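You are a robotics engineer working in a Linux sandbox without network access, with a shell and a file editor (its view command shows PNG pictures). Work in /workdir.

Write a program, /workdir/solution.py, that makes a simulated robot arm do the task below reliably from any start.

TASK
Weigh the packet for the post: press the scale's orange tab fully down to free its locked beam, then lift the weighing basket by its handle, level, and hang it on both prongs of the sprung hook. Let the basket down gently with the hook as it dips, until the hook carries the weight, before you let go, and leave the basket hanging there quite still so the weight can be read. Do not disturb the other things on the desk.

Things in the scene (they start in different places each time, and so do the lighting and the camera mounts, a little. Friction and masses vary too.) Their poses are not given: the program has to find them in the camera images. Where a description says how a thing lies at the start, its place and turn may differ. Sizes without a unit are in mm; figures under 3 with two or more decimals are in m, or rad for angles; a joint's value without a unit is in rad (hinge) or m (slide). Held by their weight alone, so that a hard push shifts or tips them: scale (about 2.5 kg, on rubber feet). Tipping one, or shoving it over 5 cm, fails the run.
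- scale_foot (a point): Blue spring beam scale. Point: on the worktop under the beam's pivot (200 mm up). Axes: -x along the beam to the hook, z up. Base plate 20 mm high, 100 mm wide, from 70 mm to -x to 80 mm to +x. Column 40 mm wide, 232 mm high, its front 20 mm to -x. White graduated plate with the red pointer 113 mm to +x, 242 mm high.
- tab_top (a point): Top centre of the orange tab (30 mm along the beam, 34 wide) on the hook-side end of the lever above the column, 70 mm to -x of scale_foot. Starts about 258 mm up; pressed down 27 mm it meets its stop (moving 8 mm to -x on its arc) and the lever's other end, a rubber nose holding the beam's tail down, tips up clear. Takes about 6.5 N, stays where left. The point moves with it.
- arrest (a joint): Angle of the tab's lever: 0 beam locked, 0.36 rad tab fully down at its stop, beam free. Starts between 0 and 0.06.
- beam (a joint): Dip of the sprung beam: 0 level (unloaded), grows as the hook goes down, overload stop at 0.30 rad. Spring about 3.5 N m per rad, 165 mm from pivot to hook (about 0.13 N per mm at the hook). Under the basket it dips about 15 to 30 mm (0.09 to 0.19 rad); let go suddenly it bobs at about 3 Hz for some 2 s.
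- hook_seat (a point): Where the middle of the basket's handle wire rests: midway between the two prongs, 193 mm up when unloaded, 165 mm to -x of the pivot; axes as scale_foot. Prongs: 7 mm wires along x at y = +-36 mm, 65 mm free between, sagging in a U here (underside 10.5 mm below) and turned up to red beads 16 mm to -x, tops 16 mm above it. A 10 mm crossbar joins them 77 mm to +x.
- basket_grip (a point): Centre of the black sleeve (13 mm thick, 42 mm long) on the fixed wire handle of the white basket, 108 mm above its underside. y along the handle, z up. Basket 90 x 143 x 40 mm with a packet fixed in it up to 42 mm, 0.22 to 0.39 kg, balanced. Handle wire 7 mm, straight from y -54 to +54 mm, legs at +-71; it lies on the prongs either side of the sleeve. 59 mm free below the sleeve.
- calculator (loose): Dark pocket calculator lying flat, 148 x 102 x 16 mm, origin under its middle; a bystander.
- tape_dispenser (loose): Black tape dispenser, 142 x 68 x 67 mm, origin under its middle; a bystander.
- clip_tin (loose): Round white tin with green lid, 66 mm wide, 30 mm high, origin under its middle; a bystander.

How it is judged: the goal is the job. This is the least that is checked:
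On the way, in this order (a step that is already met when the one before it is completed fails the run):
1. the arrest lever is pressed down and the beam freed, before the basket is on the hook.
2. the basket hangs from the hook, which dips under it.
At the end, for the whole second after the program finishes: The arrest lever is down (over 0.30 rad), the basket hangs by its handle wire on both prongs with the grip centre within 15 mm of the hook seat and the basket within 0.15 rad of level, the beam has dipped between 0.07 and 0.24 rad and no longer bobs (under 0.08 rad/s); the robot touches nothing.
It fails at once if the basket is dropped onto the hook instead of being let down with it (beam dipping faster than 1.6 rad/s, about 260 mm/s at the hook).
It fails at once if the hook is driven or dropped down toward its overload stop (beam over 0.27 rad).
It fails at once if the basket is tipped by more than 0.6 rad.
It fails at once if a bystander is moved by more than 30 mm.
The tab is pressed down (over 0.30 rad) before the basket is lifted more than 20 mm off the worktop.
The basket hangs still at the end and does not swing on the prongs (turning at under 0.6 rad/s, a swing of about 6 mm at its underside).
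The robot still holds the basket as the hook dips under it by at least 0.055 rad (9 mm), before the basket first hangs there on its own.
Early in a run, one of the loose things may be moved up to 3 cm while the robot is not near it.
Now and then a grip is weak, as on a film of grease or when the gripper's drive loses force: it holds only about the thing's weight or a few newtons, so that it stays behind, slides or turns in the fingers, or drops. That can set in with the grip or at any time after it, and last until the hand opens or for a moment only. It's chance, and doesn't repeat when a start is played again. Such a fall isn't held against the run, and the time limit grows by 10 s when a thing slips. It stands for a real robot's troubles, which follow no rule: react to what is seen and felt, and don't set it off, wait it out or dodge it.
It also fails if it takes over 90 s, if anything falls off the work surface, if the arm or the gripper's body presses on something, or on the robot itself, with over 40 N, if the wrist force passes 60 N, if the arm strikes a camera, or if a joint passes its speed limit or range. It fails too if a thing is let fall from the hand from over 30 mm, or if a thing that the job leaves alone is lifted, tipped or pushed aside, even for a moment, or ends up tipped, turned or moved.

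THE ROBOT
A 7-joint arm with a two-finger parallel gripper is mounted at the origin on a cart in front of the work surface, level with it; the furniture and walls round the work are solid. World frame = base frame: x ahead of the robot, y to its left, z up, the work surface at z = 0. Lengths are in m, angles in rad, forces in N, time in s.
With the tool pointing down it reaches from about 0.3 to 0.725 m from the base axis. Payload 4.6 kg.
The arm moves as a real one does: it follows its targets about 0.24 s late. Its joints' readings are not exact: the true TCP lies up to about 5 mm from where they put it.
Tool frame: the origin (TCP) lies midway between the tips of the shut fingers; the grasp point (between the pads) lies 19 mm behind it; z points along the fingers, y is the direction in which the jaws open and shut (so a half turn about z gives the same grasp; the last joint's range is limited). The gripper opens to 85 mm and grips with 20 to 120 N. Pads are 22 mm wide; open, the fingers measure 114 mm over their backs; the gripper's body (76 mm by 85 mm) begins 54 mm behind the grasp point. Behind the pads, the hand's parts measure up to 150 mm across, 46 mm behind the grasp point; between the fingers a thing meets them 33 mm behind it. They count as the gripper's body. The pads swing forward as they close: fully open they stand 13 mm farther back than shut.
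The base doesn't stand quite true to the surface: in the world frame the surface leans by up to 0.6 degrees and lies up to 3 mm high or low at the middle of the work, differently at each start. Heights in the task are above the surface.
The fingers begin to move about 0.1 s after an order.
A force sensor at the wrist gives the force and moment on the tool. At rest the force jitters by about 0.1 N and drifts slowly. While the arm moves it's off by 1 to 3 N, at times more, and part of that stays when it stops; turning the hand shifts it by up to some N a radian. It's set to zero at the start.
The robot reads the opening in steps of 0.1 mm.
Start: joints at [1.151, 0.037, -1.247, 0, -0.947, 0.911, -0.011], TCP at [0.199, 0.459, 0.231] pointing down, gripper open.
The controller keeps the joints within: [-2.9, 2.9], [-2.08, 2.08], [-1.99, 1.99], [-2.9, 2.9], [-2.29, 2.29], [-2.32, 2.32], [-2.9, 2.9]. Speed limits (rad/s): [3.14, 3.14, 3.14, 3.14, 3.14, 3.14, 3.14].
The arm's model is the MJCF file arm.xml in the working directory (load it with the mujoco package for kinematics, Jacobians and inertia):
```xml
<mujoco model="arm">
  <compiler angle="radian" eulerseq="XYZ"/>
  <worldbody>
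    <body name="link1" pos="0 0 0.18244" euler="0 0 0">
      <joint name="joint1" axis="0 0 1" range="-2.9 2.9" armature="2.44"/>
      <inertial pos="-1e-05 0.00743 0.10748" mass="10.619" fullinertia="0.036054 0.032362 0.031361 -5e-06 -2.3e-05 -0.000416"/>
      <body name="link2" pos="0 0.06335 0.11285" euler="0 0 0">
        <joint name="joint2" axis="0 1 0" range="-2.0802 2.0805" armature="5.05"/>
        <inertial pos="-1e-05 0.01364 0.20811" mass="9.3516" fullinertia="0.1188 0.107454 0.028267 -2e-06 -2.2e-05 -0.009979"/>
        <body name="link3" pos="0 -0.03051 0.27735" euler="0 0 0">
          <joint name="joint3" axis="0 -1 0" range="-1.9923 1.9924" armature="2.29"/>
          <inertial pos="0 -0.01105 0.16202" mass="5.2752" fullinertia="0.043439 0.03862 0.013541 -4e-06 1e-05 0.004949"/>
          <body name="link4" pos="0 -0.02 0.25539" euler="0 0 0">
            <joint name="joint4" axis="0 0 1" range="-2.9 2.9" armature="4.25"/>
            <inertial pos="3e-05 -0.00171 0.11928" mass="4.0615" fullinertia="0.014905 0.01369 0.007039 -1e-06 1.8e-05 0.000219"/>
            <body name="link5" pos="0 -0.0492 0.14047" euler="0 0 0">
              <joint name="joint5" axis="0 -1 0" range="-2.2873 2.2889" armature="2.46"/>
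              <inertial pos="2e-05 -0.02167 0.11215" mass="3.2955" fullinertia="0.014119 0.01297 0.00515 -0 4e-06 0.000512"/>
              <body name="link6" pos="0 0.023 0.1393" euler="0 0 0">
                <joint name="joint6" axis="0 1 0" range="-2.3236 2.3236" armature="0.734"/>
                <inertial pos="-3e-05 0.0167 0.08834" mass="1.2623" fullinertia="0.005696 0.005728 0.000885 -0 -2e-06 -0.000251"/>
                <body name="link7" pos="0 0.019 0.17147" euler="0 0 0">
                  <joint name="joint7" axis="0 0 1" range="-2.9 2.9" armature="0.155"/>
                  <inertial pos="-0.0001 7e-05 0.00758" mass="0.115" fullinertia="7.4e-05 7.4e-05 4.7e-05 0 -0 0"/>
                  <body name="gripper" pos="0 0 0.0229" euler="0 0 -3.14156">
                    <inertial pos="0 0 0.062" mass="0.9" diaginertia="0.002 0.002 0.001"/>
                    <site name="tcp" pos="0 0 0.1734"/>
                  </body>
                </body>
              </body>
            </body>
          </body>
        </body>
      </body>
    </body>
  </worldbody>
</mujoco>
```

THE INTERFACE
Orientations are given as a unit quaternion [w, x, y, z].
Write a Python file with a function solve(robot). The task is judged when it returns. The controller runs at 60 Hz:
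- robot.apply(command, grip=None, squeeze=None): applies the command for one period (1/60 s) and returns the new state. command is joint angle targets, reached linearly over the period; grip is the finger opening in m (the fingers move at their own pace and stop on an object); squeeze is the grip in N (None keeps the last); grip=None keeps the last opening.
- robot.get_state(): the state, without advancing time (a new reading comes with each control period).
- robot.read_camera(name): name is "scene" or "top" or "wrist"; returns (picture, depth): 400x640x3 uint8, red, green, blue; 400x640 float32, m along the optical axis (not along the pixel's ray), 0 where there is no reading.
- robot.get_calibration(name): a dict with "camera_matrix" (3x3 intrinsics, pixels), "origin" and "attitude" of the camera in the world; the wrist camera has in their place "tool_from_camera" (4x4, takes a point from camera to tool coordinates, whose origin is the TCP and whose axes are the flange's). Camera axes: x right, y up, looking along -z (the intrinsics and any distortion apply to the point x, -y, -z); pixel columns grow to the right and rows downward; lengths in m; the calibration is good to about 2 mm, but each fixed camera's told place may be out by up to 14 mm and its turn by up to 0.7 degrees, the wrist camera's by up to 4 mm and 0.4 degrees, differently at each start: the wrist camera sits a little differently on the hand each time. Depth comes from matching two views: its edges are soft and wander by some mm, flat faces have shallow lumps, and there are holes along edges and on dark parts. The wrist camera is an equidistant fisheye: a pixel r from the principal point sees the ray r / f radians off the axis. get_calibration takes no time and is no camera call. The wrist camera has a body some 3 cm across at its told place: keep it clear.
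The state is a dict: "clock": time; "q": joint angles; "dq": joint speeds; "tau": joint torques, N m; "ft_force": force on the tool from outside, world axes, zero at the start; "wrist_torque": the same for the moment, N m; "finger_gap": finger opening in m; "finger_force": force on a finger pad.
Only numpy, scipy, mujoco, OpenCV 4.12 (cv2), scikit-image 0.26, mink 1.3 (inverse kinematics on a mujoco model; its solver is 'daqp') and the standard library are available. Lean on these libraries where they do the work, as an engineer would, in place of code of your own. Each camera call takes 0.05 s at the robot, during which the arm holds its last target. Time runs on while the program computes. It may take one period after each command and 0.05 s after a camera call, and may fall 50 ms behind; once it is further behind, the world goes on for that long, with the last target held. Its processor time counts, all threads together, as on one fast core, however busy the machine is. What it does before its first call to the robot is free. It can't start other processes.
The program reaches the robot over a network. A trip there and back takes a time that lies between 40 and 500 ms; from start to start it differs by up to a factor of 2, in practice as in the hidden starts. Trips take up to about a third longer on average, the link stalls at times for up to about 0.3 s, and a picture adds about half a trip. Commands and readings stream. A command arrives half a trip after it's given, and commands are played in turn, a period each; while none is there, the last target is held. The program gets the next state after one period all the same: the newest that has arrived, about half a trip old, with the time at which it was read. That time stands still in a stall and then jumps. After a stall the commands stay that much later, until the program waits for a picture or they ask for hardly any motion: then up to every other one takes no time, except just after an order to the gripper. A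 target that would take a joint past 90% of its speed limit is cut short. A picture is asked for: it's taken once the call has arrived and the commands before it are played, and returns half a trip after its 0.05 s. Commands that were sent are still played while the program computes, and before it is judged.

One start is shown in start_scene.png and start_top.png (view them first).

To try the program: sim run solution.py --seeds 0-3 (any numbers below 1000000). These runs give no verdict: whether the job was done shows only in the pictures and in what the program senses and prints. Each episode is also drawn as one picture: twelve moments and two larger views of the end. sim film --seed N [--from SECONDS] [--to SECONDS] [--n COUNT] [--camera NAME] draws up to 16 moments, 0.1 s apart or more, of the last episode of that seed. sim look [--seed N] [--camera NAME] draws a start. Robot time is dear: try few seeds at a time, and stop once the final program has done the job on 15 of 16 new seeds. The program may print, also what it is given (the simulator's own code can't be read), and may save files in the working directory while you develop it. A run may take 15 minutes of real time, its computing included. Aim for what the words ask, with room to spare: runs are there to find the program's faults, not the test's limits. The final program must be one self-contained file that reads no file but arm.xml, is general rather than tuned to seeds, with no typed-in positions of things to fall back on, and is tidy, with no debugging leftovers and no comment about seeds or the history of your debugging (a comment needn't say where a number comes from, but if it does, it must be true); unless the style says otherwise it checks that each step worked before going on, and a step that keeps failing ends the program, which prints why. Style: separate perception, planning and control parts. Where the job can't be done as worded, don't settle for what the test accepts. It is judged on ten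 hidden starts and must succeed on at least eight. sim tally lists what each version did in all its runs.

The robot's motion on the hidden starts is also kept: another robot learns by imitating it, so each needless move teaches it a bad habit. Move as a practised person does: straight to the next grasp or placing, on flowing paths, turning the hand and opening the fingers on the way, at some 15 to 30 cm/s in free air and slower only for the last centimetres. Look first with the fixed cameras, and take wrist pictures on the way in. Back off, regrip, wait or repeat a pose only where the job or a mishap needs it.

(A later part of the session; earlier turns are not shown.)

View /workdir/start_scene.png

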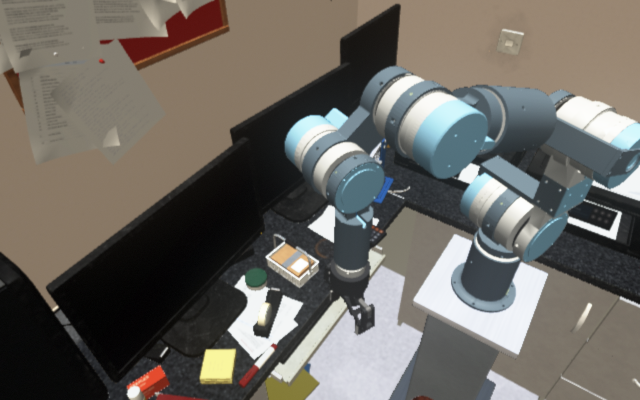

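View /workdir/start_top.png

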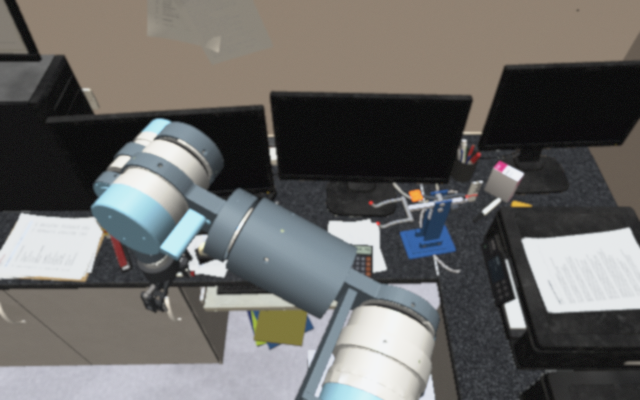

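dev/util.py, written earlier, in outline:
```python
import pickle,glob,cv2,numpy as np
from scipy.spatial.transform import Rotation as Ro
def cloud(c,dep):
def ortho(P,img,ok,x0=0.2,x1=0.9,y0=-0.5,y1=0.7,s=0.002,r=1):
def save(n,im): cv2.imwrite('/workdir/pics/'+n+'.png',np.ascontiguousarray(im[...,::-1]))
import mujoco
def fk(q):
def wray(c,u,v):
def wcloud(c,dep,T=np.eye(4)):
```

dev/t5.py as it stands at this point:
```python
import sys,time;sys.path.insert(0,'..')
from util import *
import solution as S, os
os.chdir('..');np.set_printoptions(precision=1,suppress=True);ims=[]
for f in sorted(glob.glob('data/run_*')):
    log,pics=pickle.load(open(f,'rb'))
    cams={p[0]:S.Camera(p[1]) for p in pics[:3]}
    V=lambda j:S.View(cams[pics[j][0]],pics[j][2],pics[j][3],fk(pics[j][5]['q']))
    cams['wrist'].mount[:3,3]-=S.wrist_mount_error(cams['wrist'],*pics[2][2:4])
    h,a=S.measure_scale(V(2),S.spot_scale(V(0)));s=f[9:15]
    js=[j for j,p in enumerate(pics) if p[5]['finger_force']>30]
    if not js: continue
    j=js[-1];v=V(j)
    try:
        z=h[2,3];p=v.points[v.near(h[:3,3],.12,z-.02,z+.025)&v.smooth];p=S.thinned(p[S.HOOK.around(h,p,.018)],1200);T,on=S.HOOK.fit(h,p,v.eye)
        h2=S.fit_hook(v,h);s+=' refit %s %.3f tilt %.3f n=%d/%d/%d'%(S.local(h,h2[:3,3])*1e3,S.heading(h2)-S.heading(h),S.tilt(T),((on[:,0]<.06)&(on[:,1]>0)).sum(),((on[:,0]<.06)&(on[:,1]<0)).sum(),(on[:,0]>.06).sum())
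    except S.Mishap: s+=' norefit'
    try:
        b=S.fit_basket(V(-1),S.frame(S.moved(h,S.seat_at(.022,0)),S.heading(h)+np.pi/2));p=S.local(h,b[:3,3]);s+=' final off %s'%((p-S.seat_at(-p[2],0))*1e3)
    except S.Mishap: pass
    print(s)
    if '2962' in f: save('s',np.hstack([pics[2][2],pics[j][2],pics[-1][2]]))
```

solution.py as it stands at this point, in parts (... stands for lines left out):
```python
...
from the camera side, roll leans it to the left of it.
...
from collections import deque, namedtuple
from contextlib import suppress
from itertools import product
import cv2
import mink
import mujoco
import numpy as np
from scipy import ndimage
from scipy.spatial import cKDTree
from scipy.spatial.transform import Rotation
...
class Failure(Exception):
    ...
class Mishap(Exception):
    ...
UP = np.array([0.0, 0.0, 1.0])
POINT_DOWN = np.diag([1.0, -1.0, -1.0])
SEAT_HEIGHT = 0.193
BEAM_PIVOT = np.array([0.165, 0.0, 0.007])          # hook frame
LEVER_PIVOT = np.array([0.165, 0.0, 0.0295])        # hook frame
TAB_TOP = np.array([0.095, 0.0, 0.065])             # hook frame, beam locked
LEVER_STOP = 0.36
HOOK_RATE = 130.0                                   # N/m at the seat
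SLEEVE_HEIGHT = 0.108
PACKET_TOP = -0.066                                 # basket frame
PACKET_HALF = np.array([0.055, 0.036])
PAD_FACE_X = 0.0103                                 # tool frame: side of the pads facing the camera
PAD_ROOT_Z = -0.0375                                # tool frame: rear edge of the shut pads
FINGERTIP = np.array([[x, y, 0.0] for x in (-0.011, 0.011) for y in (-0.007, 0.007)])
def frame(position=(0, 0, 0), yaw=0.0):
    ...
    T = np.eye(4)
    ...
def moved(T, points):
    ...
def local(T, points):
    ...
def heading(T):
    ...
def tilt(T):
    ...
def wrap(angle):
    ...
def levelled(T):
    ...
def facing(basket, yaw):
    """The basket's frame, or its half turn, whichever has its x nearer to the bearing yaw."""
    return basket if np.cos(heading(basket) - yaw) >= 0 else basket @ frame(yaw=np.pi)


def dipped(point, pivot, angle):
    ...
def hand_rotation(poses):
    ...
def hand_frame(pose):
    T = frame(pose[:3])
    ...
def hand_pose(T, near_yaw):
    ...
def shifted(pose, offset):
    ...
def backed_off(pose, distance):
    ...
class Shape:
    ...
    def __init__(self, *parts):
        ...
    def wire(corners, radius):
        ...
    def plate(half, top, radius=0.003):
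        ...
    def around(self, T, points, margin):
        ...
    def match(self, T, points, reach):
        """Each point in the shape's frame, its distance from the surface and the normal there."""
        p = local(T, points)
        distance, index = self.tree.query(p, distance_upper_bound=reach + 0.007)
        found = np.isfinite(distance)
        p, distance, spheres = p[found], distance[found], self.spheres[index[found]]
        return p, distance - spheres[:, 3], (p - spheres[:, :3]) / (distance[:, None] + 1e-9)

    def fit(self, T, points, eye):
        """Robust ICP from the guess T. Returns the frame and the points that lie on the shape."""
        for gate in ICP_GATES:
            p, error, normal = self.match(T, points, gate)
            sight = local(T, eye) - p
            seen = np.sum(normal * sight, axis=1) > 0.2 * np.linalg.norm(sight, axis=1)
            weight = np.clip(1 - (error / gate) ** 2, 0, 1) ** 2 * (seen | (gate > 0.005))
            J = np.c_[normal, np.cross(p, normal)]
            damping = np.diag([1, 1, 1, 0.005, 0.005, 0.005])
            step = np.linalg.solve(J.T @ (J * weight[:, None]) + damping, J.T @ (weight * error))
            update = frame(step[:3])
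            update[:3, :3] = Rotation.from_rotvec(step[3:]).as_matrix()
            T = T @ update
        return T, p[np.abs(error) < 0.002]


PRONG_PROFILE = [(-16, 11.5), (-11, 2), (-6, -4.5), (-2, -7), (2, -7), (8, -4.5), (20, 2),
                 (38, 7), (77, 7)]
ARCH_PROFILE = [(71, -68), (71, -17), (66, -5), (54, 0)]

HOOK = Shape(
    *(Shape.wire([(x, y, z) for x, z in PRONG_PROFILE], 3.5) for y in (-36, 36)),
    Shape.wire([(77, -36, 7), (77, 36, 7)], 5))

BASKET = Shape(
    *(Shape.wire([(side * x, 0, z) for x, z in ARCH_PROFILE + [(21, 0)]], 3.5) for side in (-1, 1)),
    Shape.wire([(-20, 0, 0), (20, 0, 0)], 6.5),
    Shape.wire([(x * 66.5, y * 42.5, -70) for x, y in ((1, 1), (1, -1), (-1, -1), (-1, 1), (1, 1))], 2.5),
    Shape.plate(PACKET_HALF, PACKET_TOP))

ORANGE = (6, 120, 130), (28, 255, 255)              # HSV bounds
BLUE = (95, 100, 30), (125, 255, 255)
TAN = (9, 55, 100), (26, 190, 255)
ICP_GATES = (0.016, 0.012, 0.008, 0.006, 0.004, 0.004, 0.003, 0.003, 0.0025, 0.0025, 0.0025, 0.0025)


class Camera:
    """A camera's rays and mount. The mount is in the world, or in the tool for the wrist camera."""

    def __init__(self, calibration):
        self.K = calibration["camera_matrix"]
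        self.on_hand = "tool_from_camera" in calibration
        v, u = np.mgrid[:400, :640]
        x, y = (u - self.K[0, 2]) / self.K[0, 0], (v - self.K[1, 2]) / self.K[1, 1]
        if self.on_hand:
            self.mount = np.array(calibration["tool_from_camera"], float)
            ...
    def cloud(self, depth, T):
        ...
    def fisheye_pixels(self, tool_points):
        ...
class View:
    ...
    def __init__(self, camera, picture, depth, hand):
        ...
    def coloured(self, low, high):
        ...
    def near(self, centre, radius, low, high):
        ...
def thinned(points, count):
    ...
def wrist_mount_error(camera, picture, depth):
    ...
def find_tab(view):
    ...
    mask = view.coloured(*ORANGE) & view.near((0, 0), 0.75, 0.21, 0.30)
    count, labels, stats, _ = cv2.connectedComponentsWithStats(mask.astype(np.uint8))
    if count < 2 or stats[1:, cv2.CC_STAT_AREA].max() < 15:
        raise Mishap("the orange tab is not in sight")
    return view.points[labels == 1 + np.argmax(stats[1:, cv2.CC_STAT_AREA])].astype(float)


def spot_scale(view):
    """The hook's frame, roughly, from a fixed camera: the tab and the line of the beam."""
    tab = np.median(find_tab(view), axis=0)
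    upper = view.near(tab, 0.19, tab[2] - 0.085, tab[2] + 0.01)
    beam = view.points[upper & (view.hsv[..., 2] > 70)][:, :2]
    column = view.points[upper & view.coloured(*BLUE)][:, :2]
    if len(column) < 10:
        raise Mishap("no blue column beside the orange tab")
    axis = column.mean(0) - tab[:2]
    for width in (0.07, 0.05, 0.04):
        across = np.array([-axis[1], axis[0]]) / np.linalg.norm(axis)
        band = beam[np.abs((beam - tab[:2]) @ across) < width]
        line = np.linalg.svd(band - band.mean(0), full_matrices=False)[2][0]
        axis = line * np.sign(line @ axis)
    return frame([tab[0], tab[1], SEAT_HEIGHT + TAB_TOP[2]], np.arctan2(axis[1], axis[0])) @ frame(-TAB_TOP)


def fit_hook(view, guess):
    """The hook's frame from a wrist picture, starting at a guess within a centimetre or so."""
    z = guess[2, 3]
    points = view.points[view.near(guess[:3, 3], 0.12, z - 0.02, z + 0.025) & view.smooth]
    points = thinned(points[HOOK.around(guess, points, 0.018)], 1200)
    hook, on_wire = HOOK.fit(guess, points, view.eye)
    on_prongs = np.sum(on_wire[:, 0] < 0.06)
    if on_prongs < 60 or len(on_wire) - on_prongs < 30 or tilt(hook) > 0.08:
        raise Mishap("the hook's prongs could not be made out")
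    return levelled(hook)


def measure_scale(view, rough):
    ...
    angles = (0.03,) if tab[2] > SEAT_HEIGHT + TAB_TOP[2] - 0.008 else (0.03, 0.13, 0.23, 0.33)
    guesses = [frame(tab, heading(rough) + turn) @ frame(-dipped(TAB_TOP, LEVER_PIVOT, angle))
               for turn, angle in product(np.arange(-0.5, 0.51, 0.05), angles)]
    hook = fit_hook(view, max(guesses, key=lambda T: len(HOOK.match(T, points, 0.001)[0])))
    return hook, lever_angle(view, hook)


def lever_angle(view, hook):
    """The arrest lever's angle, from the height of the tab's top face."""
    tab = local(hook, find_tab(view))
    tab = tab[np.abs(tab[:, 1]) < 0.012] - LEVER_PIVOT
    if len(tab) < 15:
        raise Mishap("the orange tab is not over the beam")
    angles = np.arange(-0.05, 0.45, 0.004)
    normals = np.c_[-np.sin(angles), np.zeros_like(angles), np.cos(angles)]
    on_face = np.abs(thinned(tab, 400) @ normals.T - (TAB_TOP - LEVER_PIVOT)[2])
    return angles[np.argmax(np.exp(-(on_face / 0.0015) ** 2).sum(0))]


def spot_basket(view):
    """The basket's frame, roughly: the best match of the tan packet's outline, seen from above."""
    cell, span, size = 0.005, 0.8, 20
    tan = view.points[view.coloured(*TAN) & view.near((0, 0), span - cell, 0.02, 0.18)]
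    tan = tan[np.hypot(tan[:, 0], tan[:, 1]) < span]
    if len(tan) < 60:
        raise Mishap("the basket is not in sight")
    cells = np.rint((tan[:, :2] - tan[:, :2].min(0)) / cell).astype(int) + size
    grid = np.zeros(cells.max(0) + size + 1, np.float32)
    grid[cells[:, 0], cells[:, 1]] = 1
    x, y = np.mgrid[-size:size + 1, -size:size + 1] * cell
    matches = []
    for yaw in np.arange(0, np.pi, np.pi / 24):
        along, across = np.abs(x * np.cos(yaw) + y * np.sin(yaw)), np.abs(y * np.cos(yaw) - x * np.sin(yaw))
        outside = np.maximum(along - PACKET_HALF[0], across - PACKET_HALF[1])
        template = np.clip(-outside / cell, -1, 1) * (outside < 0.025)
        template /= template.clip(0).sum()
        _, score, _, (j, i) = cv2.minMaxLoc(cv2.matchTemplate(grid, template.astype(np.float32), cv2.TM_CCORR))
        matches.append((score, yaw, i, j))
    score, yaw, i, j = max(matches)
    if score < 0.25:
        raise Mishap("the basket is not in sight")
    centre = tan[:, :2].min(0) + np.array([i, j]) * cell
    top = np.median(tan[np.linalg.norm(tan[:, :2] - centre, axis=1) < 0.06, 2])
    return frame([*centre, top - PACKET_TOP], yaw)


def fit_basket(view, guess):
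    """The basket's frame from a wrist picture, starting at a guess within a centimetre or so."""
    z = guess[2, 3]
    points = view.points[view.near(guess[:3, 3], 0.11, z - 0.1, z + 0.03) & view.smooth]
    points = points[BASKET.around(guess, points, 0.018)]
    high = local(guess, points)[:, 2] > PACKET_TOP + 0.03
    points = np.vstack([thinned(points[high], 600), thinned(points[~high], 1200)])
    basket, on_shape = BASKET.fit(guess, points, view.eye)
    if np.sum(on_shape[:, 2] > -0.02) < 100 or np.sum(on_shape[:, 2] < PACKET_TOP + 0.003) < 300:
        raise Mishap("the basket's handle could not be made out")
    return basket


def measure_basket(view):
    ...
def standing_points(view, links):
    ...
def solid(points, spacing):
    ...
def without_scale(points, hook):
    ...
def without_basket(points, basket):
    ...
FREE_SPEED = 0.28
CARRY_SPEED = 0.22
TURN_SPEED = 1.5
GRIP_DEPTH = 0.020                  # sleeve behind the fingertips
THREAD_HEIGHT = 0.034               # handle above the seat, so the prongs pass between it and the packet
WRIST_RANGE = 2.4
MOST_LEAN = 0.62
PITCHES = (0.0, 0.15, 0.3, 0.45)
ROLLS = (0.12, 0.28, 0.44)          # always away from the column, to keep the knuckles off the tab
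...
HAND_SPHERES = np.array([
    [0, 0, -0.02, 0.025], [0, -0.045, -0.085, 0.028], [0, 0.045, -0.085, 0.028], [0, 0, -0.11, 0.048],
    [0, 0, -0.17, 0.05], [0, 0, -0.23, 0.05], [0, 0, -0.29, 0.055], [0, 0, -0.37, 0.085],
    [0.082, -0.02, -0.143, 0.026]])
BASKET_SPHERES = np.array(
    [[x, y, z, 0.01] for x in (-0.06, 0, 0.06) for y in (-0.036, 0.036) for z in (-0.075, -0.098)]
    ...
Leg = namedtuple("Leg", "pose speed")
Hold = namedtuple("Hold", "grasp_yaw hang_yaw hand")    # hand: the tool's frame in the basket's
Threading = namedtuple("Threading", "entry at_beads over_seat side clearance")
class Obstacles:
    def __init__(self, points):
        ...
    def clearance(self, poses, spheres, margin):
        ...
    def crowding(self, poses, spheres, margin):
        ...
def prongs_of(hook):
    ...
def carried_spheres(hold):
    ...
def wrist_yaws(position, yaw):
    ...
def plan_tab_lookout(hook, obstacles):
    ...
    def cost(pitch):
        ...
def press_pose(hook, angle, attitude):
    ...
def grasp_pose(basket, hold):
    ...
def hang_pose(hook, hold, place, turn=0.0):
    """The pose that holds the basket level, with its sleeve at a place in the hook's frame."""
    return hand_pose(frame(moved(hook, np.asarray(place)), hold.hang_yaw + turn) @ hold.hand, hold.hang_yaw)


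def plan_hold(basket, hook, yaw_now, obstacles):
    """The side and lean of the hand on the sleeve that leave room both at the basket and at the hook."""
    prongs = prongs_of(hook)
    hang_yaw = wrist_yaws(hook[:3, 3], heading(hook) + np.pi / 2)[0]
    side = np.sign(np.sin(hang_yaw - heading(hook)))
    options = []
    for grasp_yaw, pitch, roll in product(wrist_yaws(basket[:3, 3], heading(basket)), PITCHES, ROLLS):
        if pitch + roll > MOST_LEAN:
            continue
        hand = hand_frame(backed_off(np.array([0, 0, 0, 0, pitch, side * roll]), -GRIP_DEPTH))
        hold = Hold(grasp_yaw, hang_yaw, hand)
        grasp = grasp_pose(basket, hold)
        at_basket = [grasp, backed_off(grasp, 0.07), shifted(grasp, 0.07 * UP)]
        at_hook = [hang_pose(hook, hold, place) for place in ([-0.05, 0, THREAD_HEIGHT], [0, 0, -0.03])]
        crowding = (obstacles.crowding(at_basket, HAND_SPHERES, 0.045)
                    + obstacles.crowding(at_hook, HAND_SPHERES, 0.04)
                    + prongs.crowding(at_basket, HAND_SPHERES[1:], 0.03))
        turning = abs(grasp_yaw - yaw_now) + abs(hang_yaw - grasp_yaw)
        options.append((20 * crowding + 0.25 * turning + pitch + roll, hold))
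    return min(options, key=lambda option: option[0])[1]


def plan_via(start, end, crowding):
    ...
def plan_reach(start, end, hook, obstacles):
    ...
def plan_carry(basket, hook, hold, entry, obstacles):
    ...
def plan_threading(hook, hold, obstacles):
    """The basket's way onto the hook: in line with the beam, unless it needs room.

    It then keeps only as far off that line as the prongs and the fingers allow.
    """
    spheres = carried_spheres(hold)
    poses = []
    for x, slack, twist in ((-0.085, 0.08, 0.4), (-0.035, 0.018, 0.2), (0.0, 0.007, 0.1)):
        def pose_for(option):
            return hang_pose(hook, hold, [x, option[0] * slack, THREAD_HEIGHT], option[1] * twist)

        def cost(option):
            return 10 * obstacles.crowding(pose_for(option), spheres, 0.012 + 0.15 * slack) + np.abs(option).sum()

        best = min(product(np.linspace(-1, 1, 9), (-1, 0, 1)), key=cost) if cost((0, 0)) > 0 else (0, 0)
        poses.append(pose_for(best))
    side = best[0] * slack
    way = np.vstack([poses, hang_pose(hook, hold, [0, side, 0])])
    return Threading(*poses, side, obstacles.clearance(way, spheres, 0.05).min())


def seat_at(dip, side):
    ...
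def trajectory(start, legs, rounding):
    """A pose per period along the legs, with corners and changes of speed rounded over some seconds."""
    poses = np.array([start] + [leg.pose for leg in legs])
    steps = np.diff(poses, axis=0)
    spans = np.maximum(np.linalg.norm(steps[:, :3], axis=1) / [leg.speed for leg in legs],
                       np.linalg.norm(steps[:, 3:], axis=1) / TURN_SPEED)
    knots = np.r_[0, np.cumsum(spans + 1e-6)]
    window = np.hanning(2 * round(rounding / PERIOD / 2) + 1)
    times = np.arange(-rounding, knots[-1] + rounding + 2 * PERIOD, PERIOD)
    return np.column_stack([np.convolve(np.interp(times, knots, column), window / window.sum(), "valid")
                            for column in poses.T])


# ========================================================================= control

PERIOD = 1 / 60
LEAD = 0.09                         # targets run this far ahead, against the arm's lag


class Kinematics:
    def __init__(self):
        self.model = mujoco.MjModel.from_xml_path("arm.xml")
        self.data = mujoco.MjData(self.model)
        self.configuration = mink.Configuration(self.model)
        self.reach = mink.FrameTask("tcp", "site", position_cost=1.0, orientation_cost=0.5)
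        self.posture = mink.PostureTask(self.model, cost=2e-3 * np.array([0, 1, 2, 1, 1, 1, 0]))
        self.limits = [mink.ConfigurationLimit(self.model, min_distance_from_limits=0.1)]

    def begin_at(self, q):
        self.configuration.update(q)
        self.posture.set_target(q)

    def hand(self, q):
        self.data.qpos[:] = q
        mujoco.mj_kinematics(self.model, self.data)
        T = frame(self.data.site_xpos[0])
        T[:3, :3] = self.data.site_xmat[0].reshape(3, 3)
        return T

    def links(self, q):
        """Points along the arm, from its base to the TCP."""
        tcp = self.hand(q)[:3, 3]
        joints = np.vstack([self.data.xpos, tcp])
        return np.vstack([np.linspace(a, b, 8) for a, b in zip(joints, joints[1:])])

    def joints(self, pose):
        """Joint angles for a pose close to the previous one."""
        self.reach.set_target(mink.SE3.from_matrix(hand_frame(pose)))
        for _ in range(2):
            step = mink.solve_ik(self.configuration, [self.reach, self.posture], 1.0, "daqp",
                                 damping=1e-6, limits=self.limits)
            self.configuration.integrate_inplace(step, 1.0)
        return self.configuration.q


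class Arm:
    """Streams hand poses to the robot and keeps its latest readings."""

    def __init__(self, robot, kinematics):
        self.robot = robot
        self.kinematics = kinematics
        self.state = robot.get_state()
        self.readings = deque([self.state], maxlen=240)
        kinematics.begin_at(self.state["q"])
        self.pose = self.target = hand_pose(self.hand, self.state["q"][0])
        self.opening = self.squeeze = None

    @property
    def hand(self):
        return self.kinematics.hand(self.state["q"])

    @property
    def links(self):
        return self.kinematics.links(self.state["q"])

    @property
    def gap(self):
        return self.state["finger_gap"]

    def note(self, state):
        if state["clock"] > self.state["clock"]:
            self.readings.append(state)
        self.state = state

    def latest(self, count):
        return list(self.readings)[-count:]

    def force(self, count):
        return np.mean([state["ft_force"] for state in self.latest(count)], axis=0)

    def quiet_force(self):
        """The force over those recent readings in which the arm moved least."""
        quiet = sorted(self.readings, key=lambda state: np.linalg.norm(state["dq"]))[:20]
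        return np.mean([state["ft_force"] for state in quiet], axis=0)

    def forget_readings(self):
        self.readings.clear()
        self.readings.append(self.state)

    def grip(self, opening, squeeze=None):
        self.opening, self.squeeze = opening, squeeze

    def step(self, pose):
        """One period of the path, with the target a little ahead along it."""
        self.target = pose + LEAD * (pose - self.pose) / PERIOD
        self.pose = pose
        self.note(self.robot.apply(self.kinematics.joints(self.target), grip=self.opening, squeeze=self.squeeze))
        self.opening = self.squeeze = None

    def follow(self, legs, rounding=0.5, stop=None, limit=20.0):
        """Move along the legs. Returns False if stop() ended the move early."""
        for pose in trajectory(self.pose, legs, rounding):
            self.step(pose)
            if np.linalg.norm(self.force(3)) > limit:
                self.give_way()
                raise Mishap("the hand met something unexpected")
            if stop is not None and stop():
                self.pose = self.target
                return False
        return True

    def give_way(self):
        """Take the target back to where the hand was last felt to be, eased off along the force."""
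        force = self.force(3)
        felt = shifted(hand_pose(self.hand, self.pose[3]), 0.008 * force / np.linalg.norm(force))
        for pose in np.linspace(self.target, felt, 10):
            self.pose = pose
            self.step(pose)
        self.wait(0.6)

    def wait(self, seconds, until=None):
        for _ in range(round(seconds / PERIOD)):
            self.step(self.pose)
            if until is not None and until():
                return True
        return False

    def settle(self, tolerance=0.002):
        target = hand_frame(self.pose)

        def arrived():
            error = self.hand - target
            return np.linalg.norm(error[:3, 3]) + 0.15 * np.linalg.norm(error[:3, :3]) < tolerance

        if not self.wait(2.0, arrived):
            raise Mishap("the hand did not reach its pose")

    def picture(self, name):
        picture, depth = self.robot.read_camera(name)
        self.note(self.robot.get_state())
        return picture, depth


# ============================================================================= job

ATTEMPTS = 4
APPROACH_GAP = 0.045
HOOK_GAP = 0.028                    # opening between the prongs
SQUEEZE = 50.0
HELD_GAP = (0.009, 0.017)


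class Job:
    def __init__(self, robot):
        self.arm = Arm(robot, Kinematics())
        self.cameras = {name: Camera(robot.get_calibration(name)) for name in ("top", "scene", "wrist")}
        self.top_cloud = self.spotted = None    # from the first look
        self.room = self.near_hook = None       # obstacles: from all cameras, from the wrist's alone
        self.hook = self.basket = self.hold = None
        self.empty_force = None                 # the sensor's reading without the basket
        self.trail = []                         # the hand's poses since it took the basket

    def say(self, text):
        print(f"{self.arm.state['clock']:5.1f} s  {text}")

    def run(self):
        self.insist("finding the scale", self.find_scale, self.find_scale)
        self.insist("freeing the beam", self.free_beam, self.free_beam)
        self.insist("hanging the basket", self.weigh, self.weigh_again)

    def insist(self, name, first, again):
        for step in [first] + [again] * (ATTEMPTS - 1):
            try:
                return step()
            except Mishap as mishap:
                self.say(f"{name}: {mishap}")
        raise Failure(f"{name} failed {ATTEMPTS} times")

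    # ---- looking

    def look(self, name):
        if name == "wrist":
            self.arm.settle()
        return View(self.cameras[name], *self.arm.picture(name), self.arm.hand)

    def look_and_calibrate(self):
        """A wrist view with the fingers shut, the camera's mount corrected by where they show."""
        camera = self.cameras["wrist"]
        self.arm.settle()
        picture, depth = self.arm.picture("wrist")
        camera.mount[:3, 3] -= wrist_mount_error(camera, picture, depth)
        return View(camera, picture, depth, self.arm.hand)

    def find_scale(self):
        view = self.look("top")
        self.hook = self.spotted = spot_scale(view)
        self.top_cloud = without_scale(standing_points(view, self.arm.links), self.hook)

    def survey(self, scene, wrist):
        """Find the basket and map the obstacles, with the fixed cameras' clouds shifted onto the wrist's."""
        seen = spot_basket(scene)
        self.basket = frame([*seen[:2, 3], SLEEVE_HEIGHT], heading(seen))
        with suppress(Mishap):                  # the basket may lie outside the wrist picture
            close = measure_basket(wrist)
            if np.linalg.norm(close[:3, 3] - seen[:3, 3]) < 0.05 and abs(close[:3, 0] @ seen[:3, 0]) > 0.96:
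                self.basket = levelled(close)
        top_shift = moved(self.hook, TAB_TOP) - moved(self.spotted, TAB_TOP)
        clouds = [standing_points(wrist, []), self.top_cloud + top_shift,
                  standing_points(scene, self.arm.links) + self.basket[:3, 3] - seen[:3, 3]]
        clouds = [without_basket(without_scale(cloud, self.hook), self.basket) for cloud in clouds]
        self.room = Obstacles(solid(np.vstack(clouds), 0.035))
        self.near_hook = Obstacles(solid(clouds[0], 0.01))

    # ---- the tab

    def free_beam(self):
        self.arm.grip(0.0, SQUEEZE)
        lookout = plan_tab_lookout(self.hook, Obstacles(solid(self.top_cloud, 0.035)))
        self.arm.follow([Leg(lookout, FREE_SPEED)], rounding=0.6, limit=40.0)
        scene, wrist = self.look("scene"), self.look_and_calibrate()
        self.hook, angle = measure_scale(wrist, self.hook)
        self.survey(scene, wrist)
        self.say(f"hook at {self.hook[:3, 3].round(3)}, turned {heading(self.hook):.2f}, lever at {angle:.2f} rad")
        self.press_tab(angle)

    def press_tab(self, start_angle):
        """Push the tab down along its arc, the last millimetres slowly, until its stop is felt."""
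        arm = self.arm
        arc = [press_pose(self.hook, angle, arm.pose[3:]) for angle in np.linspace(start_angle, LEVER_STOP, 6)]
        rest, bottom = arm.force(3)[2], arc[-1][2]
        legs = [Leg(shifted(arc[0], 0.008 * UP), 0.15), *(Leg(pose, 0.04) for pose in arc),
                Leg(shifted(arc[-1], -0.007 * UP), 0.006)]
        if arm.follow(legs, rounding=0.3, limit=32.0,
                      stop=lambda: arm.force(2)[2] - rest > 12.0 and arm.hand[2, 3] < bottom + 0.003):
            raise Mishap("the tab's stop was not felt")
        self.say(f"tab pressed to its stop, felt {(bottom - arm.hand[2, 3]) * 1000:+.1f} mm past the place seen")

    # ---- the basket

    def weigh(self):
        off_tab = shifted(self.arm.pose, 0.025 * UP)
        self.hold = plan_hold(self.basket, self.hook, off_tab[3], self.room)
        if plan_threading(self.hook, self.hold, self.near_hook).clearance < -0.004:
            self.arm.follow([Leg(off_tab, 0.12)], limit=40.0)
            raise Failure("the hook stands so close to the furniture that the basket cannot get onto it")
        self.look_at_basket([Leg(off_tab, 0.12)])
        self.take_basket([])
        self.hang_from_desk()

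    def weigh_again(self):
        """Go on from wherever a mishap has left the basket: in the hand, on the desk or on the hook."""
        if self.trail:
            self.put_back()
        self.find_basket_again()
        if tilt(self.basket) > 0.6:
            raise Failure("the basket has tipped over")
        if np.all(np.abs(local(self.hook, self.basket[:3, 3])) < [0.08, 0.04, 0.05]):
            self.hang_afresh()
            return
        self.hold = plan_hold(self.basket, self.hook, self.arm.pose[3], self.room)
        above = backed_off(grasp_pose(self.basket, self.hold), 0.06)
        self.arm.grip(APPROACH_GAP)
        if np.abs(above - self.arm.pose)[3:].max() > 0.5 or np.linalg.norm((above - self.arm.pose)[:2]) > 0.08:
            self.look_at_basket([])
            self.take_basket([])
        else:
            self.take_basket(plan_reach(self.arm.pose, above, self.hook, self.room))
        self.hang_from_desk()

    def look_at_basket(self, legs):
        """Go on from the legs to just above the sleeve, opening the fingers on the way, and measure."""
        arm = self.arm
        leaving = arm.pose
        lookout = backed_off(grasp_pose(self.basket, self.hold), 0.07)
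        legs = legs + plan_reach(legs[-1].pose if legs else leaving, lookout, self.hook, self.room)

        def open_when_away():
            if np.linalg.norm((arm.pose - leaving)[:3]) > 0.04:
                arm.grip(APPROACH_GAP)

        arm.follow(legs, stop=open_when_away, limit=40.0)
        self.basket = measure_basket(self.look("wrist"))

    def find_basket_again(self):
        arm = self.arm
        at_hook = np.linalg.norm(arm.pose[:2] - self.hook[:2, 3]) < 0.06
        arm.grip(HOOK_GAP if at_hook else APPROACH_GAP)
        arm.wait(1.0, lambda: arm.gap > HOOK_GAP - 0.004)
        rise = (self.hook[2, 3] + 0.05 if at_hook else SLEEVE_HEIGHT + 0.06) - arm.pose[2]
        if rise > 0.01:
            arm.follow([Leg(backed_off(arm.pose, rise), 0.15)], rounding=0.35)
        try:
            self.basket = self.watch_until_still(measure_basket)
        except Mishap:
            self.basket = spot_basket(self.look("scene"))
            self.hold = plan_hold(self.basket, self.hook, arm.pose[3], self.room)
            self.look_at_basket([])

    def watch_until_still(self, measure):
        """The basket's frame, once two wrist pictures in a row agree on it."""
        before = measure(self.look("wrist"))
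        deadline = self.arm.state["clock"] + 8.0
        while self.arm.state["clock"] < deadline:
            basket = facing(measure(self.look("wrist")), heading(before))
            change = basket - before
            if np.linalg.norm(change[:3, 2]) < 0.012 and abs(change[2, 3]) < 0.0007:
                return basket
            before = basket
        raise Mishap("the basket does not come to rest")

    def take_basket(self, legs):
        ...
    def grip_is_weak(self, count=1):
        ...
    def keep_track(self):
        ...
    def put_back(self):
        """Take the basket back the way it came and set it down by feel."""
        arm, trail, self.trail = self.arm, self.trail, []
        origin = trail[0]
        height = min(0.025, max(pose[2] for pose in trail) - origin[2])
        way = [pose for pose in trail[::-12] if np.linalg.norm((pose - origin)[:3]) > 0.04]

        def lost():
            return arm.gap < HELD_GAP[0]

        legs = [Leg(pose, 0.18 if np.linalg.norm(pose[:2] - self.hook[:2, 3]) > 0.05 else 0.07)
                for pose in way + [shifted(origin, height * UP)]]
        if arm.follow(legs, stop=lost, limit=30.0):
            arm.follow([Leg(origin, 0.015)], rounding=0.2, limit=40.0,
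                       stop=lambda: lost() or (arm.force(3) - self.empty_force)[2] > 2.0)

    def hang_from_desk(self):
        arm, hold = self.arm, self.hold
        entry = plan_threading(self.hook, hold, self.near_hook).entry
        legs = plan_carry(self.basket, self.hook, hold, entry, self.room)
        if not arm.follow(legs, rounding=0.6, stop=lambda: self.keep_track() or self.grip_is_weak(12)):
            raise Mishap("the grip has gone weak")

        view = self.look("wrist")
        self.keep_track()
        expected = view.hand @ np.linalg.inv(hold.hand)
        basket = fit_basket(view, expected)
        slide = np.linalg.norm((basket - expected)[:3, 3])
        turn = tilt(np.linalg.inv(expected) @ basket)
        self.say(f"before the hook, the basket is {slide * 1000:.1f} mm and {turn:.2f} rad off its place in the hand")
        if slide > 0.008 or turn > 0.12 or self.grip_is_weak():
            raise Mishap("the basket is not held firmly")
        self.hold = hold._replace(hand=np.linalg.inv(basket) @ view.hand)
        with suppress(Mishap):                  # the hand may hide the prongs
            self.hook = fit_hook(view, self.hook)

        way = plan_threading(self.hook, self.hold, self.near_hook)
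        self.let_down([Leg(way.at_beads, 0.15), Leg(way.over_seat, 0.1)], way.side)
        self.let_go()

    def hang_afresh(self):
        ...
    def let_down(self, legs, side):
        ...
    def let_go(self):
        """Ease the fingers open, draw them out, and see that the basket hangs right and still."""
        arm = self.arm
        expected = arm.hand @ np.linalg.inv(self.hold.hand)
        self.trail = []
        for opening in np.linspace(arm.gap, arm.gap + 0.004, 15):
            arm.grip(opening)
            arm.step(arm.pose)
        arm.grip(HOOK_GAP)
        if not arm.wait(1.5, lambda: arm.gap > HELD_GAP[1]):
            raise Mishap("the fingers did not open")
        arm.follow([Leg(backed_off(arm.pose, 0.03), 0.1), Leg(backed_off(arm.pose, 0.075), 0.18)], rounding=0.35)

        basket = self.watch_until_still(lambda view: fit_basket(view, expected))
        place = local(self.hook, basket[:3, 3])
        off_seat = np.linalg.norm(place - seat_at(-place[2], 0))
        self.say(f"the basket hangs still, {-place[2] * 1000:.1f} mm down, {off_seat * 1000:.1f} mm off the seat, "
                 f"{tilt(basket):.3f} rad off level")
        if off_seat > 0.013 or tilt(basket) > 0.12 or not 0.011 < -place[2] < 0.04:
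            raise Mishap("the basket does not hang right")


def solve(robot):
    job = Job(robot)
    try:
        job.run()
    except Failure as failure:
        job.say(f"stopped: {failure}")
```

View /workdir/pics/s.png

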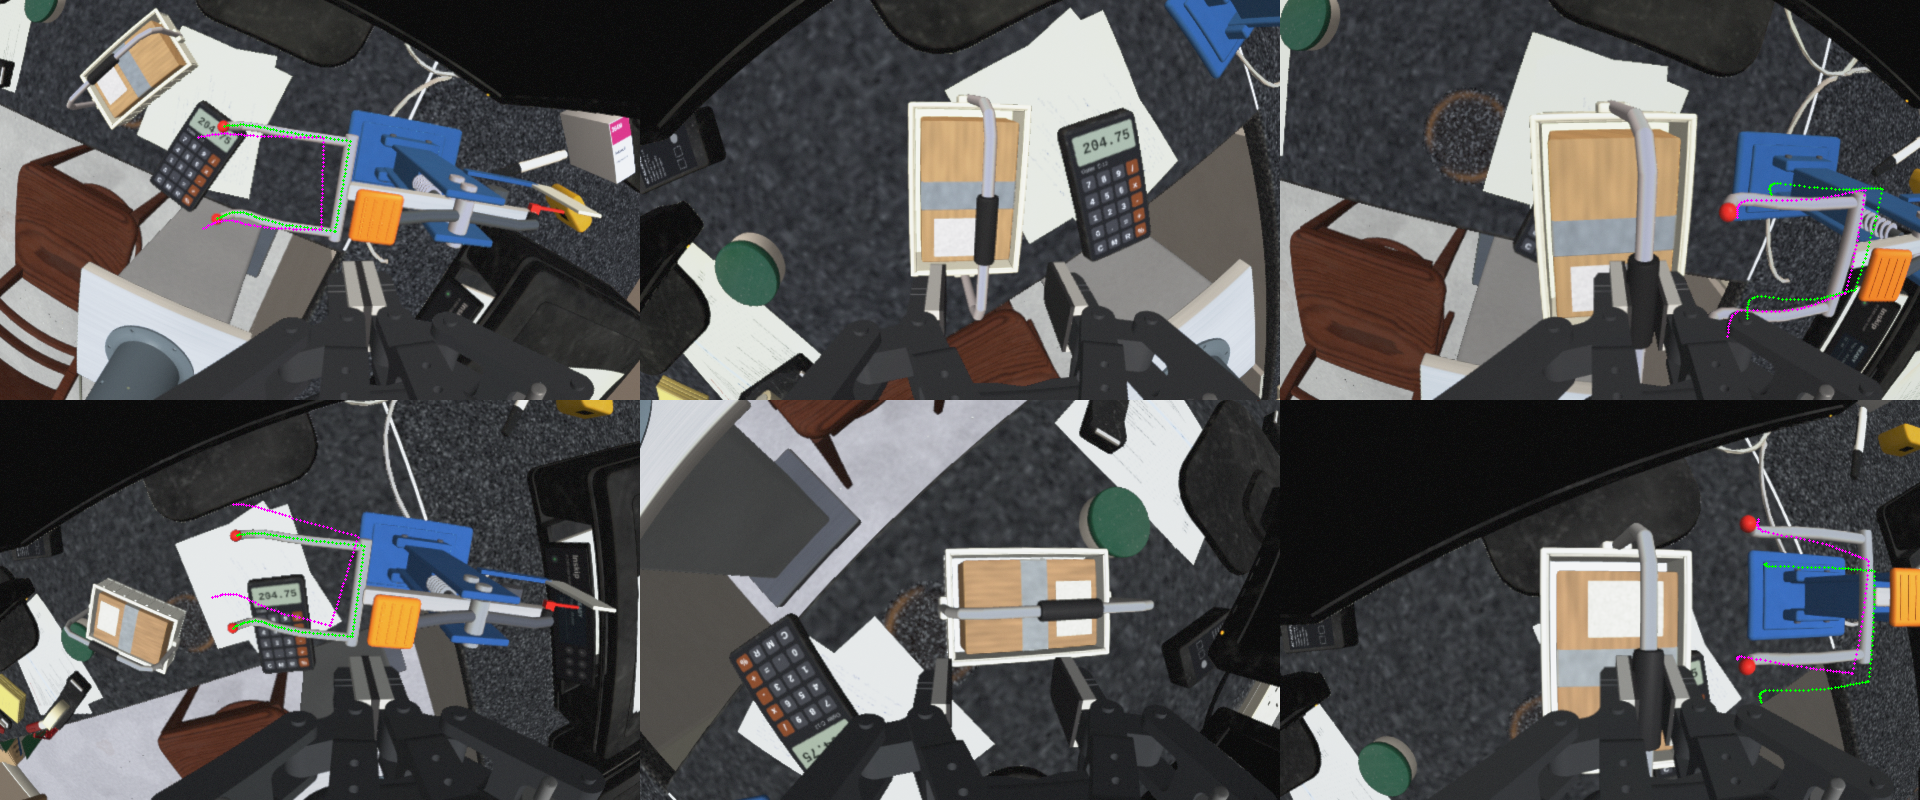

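```bash
cd /workdir; python - <<'E'
s=open('solution.py').read()
def rep(a,b):
    global s
    assert s.count(a)==1,a
    s=s.replace(a,b)
def between(a,b,new):
    global s
    i=s.index(a);j=s.index(b,i) if b else len(s);s=s[:i]+new+s[j:]
between("    def fit(self, T","PRONG_PROFILE",'''    def fit(self, T, points, eye):
        """Robust ICP from the guess T. Returns the frame and the points that lie on the shape."""
        damping = np.diag([1, 1, 1, 0.005, 0.005, 0.005])
        for gate in (0.012, 0.007, 0.004, 0.0025):
            for _ in range(8):
                p, error, normal = self.match(T, points, gate)
                sight = local(T, eye) - p
                seen = np.sum(normal * sight, axis=1) > 0.2 * np.linalg.norm(sight, axis=1)
                weight = np.clip(1 - (error / gate) ** 2, 0, 1) ** 2 * (seen | (gate > 0.005))
                J = np.c_[normal, np.cross(p, normal)]
                step = np.linalg.solve(J.T @ (J * weight[:, None]) + damping, J.T @ (weight * error))
                update = frame(step[:3])
                update[:3, :3] = Rotation.from_rotvec(step[3:]).as_matrix()
                T = T @ update
                if np.linalg.norm(step[:3]) + 0.05 * np.linalg.norm(step[3:]) < 0.04 * gate:
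                    break
        return T, p[np.abs(error) < 0.002]


class Outline:
    """A thing seen from above, as templates at several turns. weight(xy) is positive on the thing."""

    def __init__(self, weight, cell, reach, yaws):
        self.cell, self.size, self.yaws = cell, round(reach / cell), yaws
        xy = np.dstack(np.mgrid[-self.size:self.size + 1, -self.size:self.size + 1]) * cell
        templates = [weight(xy @ frame(yaw=yaw)[:2, :2]) for yaw in yaws]
        self.templates = [(template / template.clip(0).sum()).astype(np.float32) for template in templates]

    def place(self, xy, low, high):
        """The best match with its origin between two corners: the share of it that is covered, and its frame."""
        shape = np.rint((high - low) / self.cell).astype(int) + 2 * self.size + 1
        cells = np.rint((xy - low) / self.cell).astype(int) + self.size
        cells = cells[np.all((cells >= 0) & (cells < shape), axis=1)]
        grid = np.zeros(shape, np.float32)
        grid[cells[:, 0], cells[:, 1]] = 1
        scores = np.array([cv2.matchTemplate(grid, template, cv2.TM_CCORR) for template in self.templates])
        turn, *cell = np.unravel_index(np.argmax(scores), scores.shape)
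        return scores.max(), frame([*(low + np.array(cell) * self.cell), 0], self.yaws[turn])


''')
between("ICP_GATES = (","class Camera",'''

def hook_weight(xy):
    return np.exp(-(cKDTree(HOOK.spheres[:, :2]).query(xy)[0] / 0.004) ** 2)


def packet_weight(xy):
    outside = np.max(np.abs(xy) - PACKET_HALF, axis=-1)
    return np.clip(-outside / 0.005, -1, 1) * (outside < 0.025)


HOOK_OUTLINE = Outline(hook_weight, 0.003, 0.1, np.arange(-0.4, 0.41, 0.05))
PACKET_OUTLINE = Outline(packet_weight, 0.005, 0.1, np.arange(0, np.pi, np.pi / 24))


''')
between("def fit_hook(","def lever_angle",'''def fit_hook(view, guess, basket=None):
    """The hook's frame from a wrist picture, starting at a close guess. A hung basket is left out."""
    z = guess[2, 3]
    points = view.points[view.near(guess[:3, 3], 0.12, z - 0.025, z + 0.045) & view.smooth]
    points = points[HOOK.around(guess, points, 0.012)]
    if basket is not None:
        points = points[np.abs(local(basket, points)[:, 1]) > 0.009]
    points = thinned(points, 800)
    hook, on_wire = HOOK.fit(guess, points, view.eye)
    if np.sum(on_wire[:, 0] < 0.03) < 30 or len(on_wire) < 0.5 * len(points):
        raise Mishap("the hook's prongs could not be made out")
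    return hook


def measure_hook(view, guess):
    """The unloaded hook's frame from a wrist picture, within some centimetres of a guess."""
    z = guess[2, 3]
    points = local(guess, view.points[view.near(guess[:3, 3], 0.15, z - 0.012, z + 0.024) & view.smooth])
    _, shift = HOOK_OUTLINE.place(points[:, :2], np.full(2, -0.042), np.full(2, 0.042))
    hook = fit_hook(view, guess @ shift)
    if tilt(hook) > 0.08:
        raise Mishap("the hook does not look level")
    return levelled(hook)


def measure_scale(view, rough):
    """The hook's frame and the lever's angle, from a wrist picture taken above the tab."""
    tab = np.median(find_tab(view), axis=0)
    hook = measure_hook(view, hook_behind(tab, heading(rough)))
    return hook, lever_angle(view, hook)


''')
rep("    return frame([tab[0], tab[1], SEAT_HEIGHT + TAB_TOP[2]], np.arctan2(axis[1], axis[0])) @ frame(-TAB_TOP)","    return hook_behind(tab, np.arctan2(axis[1], axis[0]))")
rep("def spot_scale(view):",'''def hook_behind(tab, yaw):
    return frame([tab[0], tab[1], SEAT_HEIGHT + TAB_TOP[2]], yaw) @ frame(-TAB_TOP)


def spot_scale(view):''')
s=s.replace("hook_behind","hook_from_tab")
between("    cell, span, size = 0.005","def fit_basket",'''    tan = view.points[view.coloured(*TAN) & view.near((0, 0), 0.75, 0.02, 0.18)].astype(float)
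    if len(tan) < 60:
        raise Mishap("the basket is not in sight")
    covered, basket = PACKET_OUTLINE.place(tan[:, :2], tan[:, :2].min(0), tan[:, :2].max(0))
    if covered < 0.25:
        raise Mishap("the basket is not in sight")
    basket[2, 3] = np.median(tan[np.linalg.norm(tan[:, :2] - basket[:2, 3], axis=1) < 0.06, 2]) - PACKET_TOP
    return basket


''')
rep('''    return hand_pose(frame(moved(hook, np.asarray(place)), hold.hang_yaw + turn) @ hold.hand, hold.hang_yaw)''',
'''    return hand_pose(facing(hook @ frame(place, np.pi / 2 + turn), hold.hang_yaw) @ hold.hand, hold.hang_yaw)''')
rep("obstacles.crowding(at_hook, HAND_SPHERES, 0.04)","obstacles.crowding(at_hook, HAND_SPHERES, 0.045)")
rep("(-0.035, 0.018, 0.2)","(-0.038, 0.018, 0.2)")

# control: bounded creep
rep('''    def give_way(self):''','''    def feel_down(self, lowest, until):
        """Sink until something is felt, or to the height lowest. Returns whether it was felt.

        The target never gets far below where the hand was last read to be, which
        bounds the force however late the readings come.
        """
        for _ in range(round(8.0 / PERIOD)):
            if until():
                return True
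            if self.hand[2, 3] < lowest:
                break
            room = self.pose[2] - (self.hand[2, 3] - 0.003)
            self.pose = shifted(self.pose, -np.clip(room, 0, 0.012 * PERIOD) * UP)
            self.step(self.pose)
        return False

    def give_way(self):''')
between("        legs = [Leg(shifted(arc[0]","    # ---- the basket",'''        arm.follow([Leg(shifted(arc[0], 0.008 * UP), 0.15), *(Leg(pose, 0.04) for pose in arc[:-1]),
                    Leg(shifted(arc[-1], 0.001 * UP), 0.04)], rounding=0.3, limit=35.0)
        if not arm.feel_down(bottom - 0.007,
                             lambda: arm.force(2)[2] - rest > 12.0 and arm.hand[2, 3] < bottom + 0.0045):
            raise Mishap("the tab's stop was not felt")
        self.say(f"tab pressed to its stop, felt {(bottom - arm.hand[2, 3]) * 1000:+.1f} mm past the place seen")

''')
rep('''            arm.follow([Leg(origin, 0.015)], rounding=0.2, limit=40.0,
                       stop=lambda: lost() or (arm.force(3) - self.empty_force)[2] > 2.0)''',
'''            arm.feel_down(origin[2] + 0.001, lambda: lost() or (arm.force(3) - self.empty_force)[2] > 2.0)''')
between("    def weigh(self):","    def look_at_basket",'''    def weigh(self):
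        off_tab = shifted(self.arm.pose, 0.025 * UP)
        self.hold = plan_hold(self.basket, self.hook, off_tab[3], self.room)
        planned_for = self.basket
        self.look_at_basket([Leg(off_tab, 0.12)])
        if np.linalg.norm((self.basket - planned_for)[:2, 3]) < 0.02:
            self.take_basket([])
        else:
            self.replan_and_take_basket()
        self.hang_from_desk()

    def weigh_again(self):
        """Go on from wherever a mishap has left the basket: in the hand, on the desk or on the hook."""
        if self.trail:
            self.put_back()
        self.find_basket_again()
        if tilt(self.basket) > 0.6:
            raise Failure("the basket has tipped over")
        if np.all(np.abs(local(self.hook, self.basket[:3, 3])) < [0.08, 0.04, 0.05]):
            self.hang_afresh()
        else:
            self.replan_and_take_basket()
            self.hang_from_desk()

    def replan_and_take_basket(self):
        """Take the basket from a new place, with one more look if that is far from the last."""
        arm = self.arm
        self.hold = plan_hold(self.basket, self.hook, arm.pose[3], self.room)
        above = backed_off(grasp_pose(self.basket, self.hold), 0.055)
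        arm.grip(APPROACH_GAP)
        if np.abs(above - arm.pose)[3:].max() > 0.5 or np.linalg.norm((above - arm.pose)[:2]) > 0.08:
            self.look_at_basket([])
            self.take_basket([])
        else:
            self.take_basket(plan_reach(arm.pose, above, self.hook, self.room))

''')
between("        with suppress(Mishap):                  # the hand may","        self.let_down([Leg(way.at_beads",'''        self.hook = measure_hook(view, self.hook)

        way = plan_threading(self.hook, self.hold, self.near_hook)
        if way.clearance < -0.004:
            self.put_back()
            self.find_basket_again()
            raise Failure("the hook stands so close to the furniture that the basket cannot get onto it")
''')
between("        basket = self.watch_until_still(lambda view: fit","def solve(robot)",'''        basket, view = self.watch_until_still(lambda view: fit_basket(view, expected))
        dip = -local(self.hook, basket[:3, 3])[2]
        loaded = self.hook @ frame(seat_at(dip, 0))
        loaded[:3, :3] = loaded[:3, :3] @ Rotation.from_rotvec([0, -dip / BEAM_PIVOT[0], 0]).as_matrix()
        with suppress(Mishap):                  # the fingers may hide the prongs
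            loaded = fit_hook(view, loaded, basket)
        off_seat = np.linalg.norm((basket - loaded)[:3, 3])
        self.say(f"the basket hangs still, {off_seat * 1000:.1f} mm off the seat and {tilt(basket):.3f} rad off level,"
                 f" {dip * 1000:.1f} mm down with the beam at {tilt(loaded):.2f} rad")
        if off_seat > 0.012 or tilt(basket) > 0.12 or not 0.011 < dip < 0.04:
            raise Mishap("the basket does not hang right")


''')
rep("self.basket = self.watch_until_still(measure_basket)","self.basket, _ = self.watch_until_still(measure_basket)")
rep('''            basket = facing(measure(self.look("wrist")), heading(before))''','''            view = self.look("wrist")
            basket = facing(measure(view), heading(before))''')
rep('''                return basket
            before''','''                return basket, view
            before''')
rep('''"""The basket's frame, once two wrist pictures in a row agree on it."""''','''"""The basket's frame and the last view of it, once two wrist pictures in a row agree."""''')
open('solution.py','w').write(s)
E
cd dev; cat > t7.py <<'E'
import sys,time;sys.path.insert(0,'..')
from util import *
import solution as S, os
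os.chdir('..');np.set_printoptions(precision=1,suppress=True);rng=np.random.default_rng(0)
def jit(T,r,a):
    d=rng.normal(size=2);d*=r/np.linalg.norm(d);return T@S.frame([*d,rng.uniform(-.004,.004)],rng.uniform(-a,a))
def spread(f,ref,n=12):
    e=[];bad=0
    for _ in range(n):
        try: T=S.facing(f(),S.heading(ref));e.append([np.linalg.norm((T-ref)[:3,3])*1e3,abs(S.wrap(S.heading(T)-S.heading(ref)))*100])
        except S.Mishap: bad+=1
    return '%s fail%d'%(np.max(e,0),bad)
for f in sorted(glob.glob('data/run_*')):
    log,pics=pickle.load(open(f,'rb'))
    cams={p[0]:S.Camera(p[1]) for p in pics[:3]}
    V=lambda j:S.View(cams[pics[j][0]],pics[j][2],pics[j][3],fk(pics[j][5]['q']))
    cams['wrist'].mount[:3,3]-=S.wrist_mount_error(cams['wrist'],*pics[2][2:4])
    v=V(2);r=S.spot_scale(V(0));t=time.time();h,a=S.measure_scale(v,r);s=f[9:15]+' t%.3f a%.3f dyaw%.2f '%(time.time()-t,a,S.heading(h)-S.heading(r))+spread(lambda:S.measure_hook(v,jit(h,.03,.3)),h)
    v=V(3);t=time.time();b=S.measure_basket(v);s+=' | bask t%.3f '%(time.time()-t)+spread(lambda:S.fit_basket(v,jit(b,.014,.15)),b)
    js=[j for j,p in enumerate(pics) if p[5]['finger_force']>30]
    if js:
        v=V(js[-1]);h2=S.measure_hook(v,h);s+=' | entry %s %.3f '%(S.local(h,h2[:3,3])*1e3,S.heading(h2)-S.heading(h))+spread(lambda:S.measure_hook(v,jit(h2,.033,.25)),h2)
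        try:
            v=V(-1);b=S.measure_basket(v);dip=-S.local(h2,b[:3,3])[2];L=h2@S.frame(S.seat_at(dip,0));L[:3,:3]=L[:3,:3]@Ro.from_rotvec([0,-dip/.165,0]).as_matrix()
            s+=' | final %s'%(S.local(L,b[:3,3])*1e3);L=S.fit_hook(v,L,b);s+='%s %.3f/%.3f'%(S.local(L,b[:3,3])*1e3,S.tilt(L),dip/.165)
        except S.Mishap as m: s+=str(m)
    print(s)
E
python t7.py; cd ..; python dev/t1.py 2>&1 | grep -v '^ mount' | head -32
```

```text
0.2750 t0.086 a-0.002 dyaw-0.10 [1.1 0.5] fail0 | bask t0.097 [0.3 0.2] fail0 | entry [-9.8 20.1 -0.8] -0.001 [0.2 0.3] fail0 | final [-0.2  1.2 -0.1][-0.9  1.9  0.7] 0.159/0.142
0.2797 t0.087 a0.014 dyaw0.09 [0. 0.] fail0 | bask t0.100 [0.2 0.3] fail0 | entry [-2.   0.4 -0.5] 0.002 [5.6 0.5] fail0 | final [-85.5 -51.7 -17.7]the hook's prongs could not be made out
0.2800 t0.086 a0.002 dyaw-0.12 [0.7 0.2] fail0 | bask t0.101 [0.5 0.4] fail0
0.2803 t0.084 a0.002 dyaw-0.06 [0.2 0.3] fail0 | bask t0.106 [14.1  0.2] fail1 | entry [-0.5  1.  -1.2] 0.003 [0.2 0. ] fail0 | final [ 0.3  1.1 -0.2][-0.1  2.5 -0.2] 0.161/0.157
Traceback (most recent call last):
  File "/workdir/dev/t1.py", line 3, in <module>
    import solution as S, os
ModuleNotFoundError: No module named 'solution'
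Traceback (most recent call last):
  File "/workdir/dev/t7.py", line 19, in <module>
    v=V(3);t=time.time();b=S.measure_basket(v);s+=' | bask t%.3f '%(time.time()-t)+spread(lambda:S.fit_basket(v,jit(b,.014,.15)),b)
                           ~~~~~~~~~~~~~~~~^^^
  File "/workdir/dev/../solution.py", line 430, in measure_basket
    return fit_basket(view, guess)
  File "/workdir/dev/../solution.py", line 411, in fit_basket
    raise Mishap("the basket's handle could not be made out")
solution.Mishap: the basket's handle could not be made out
```

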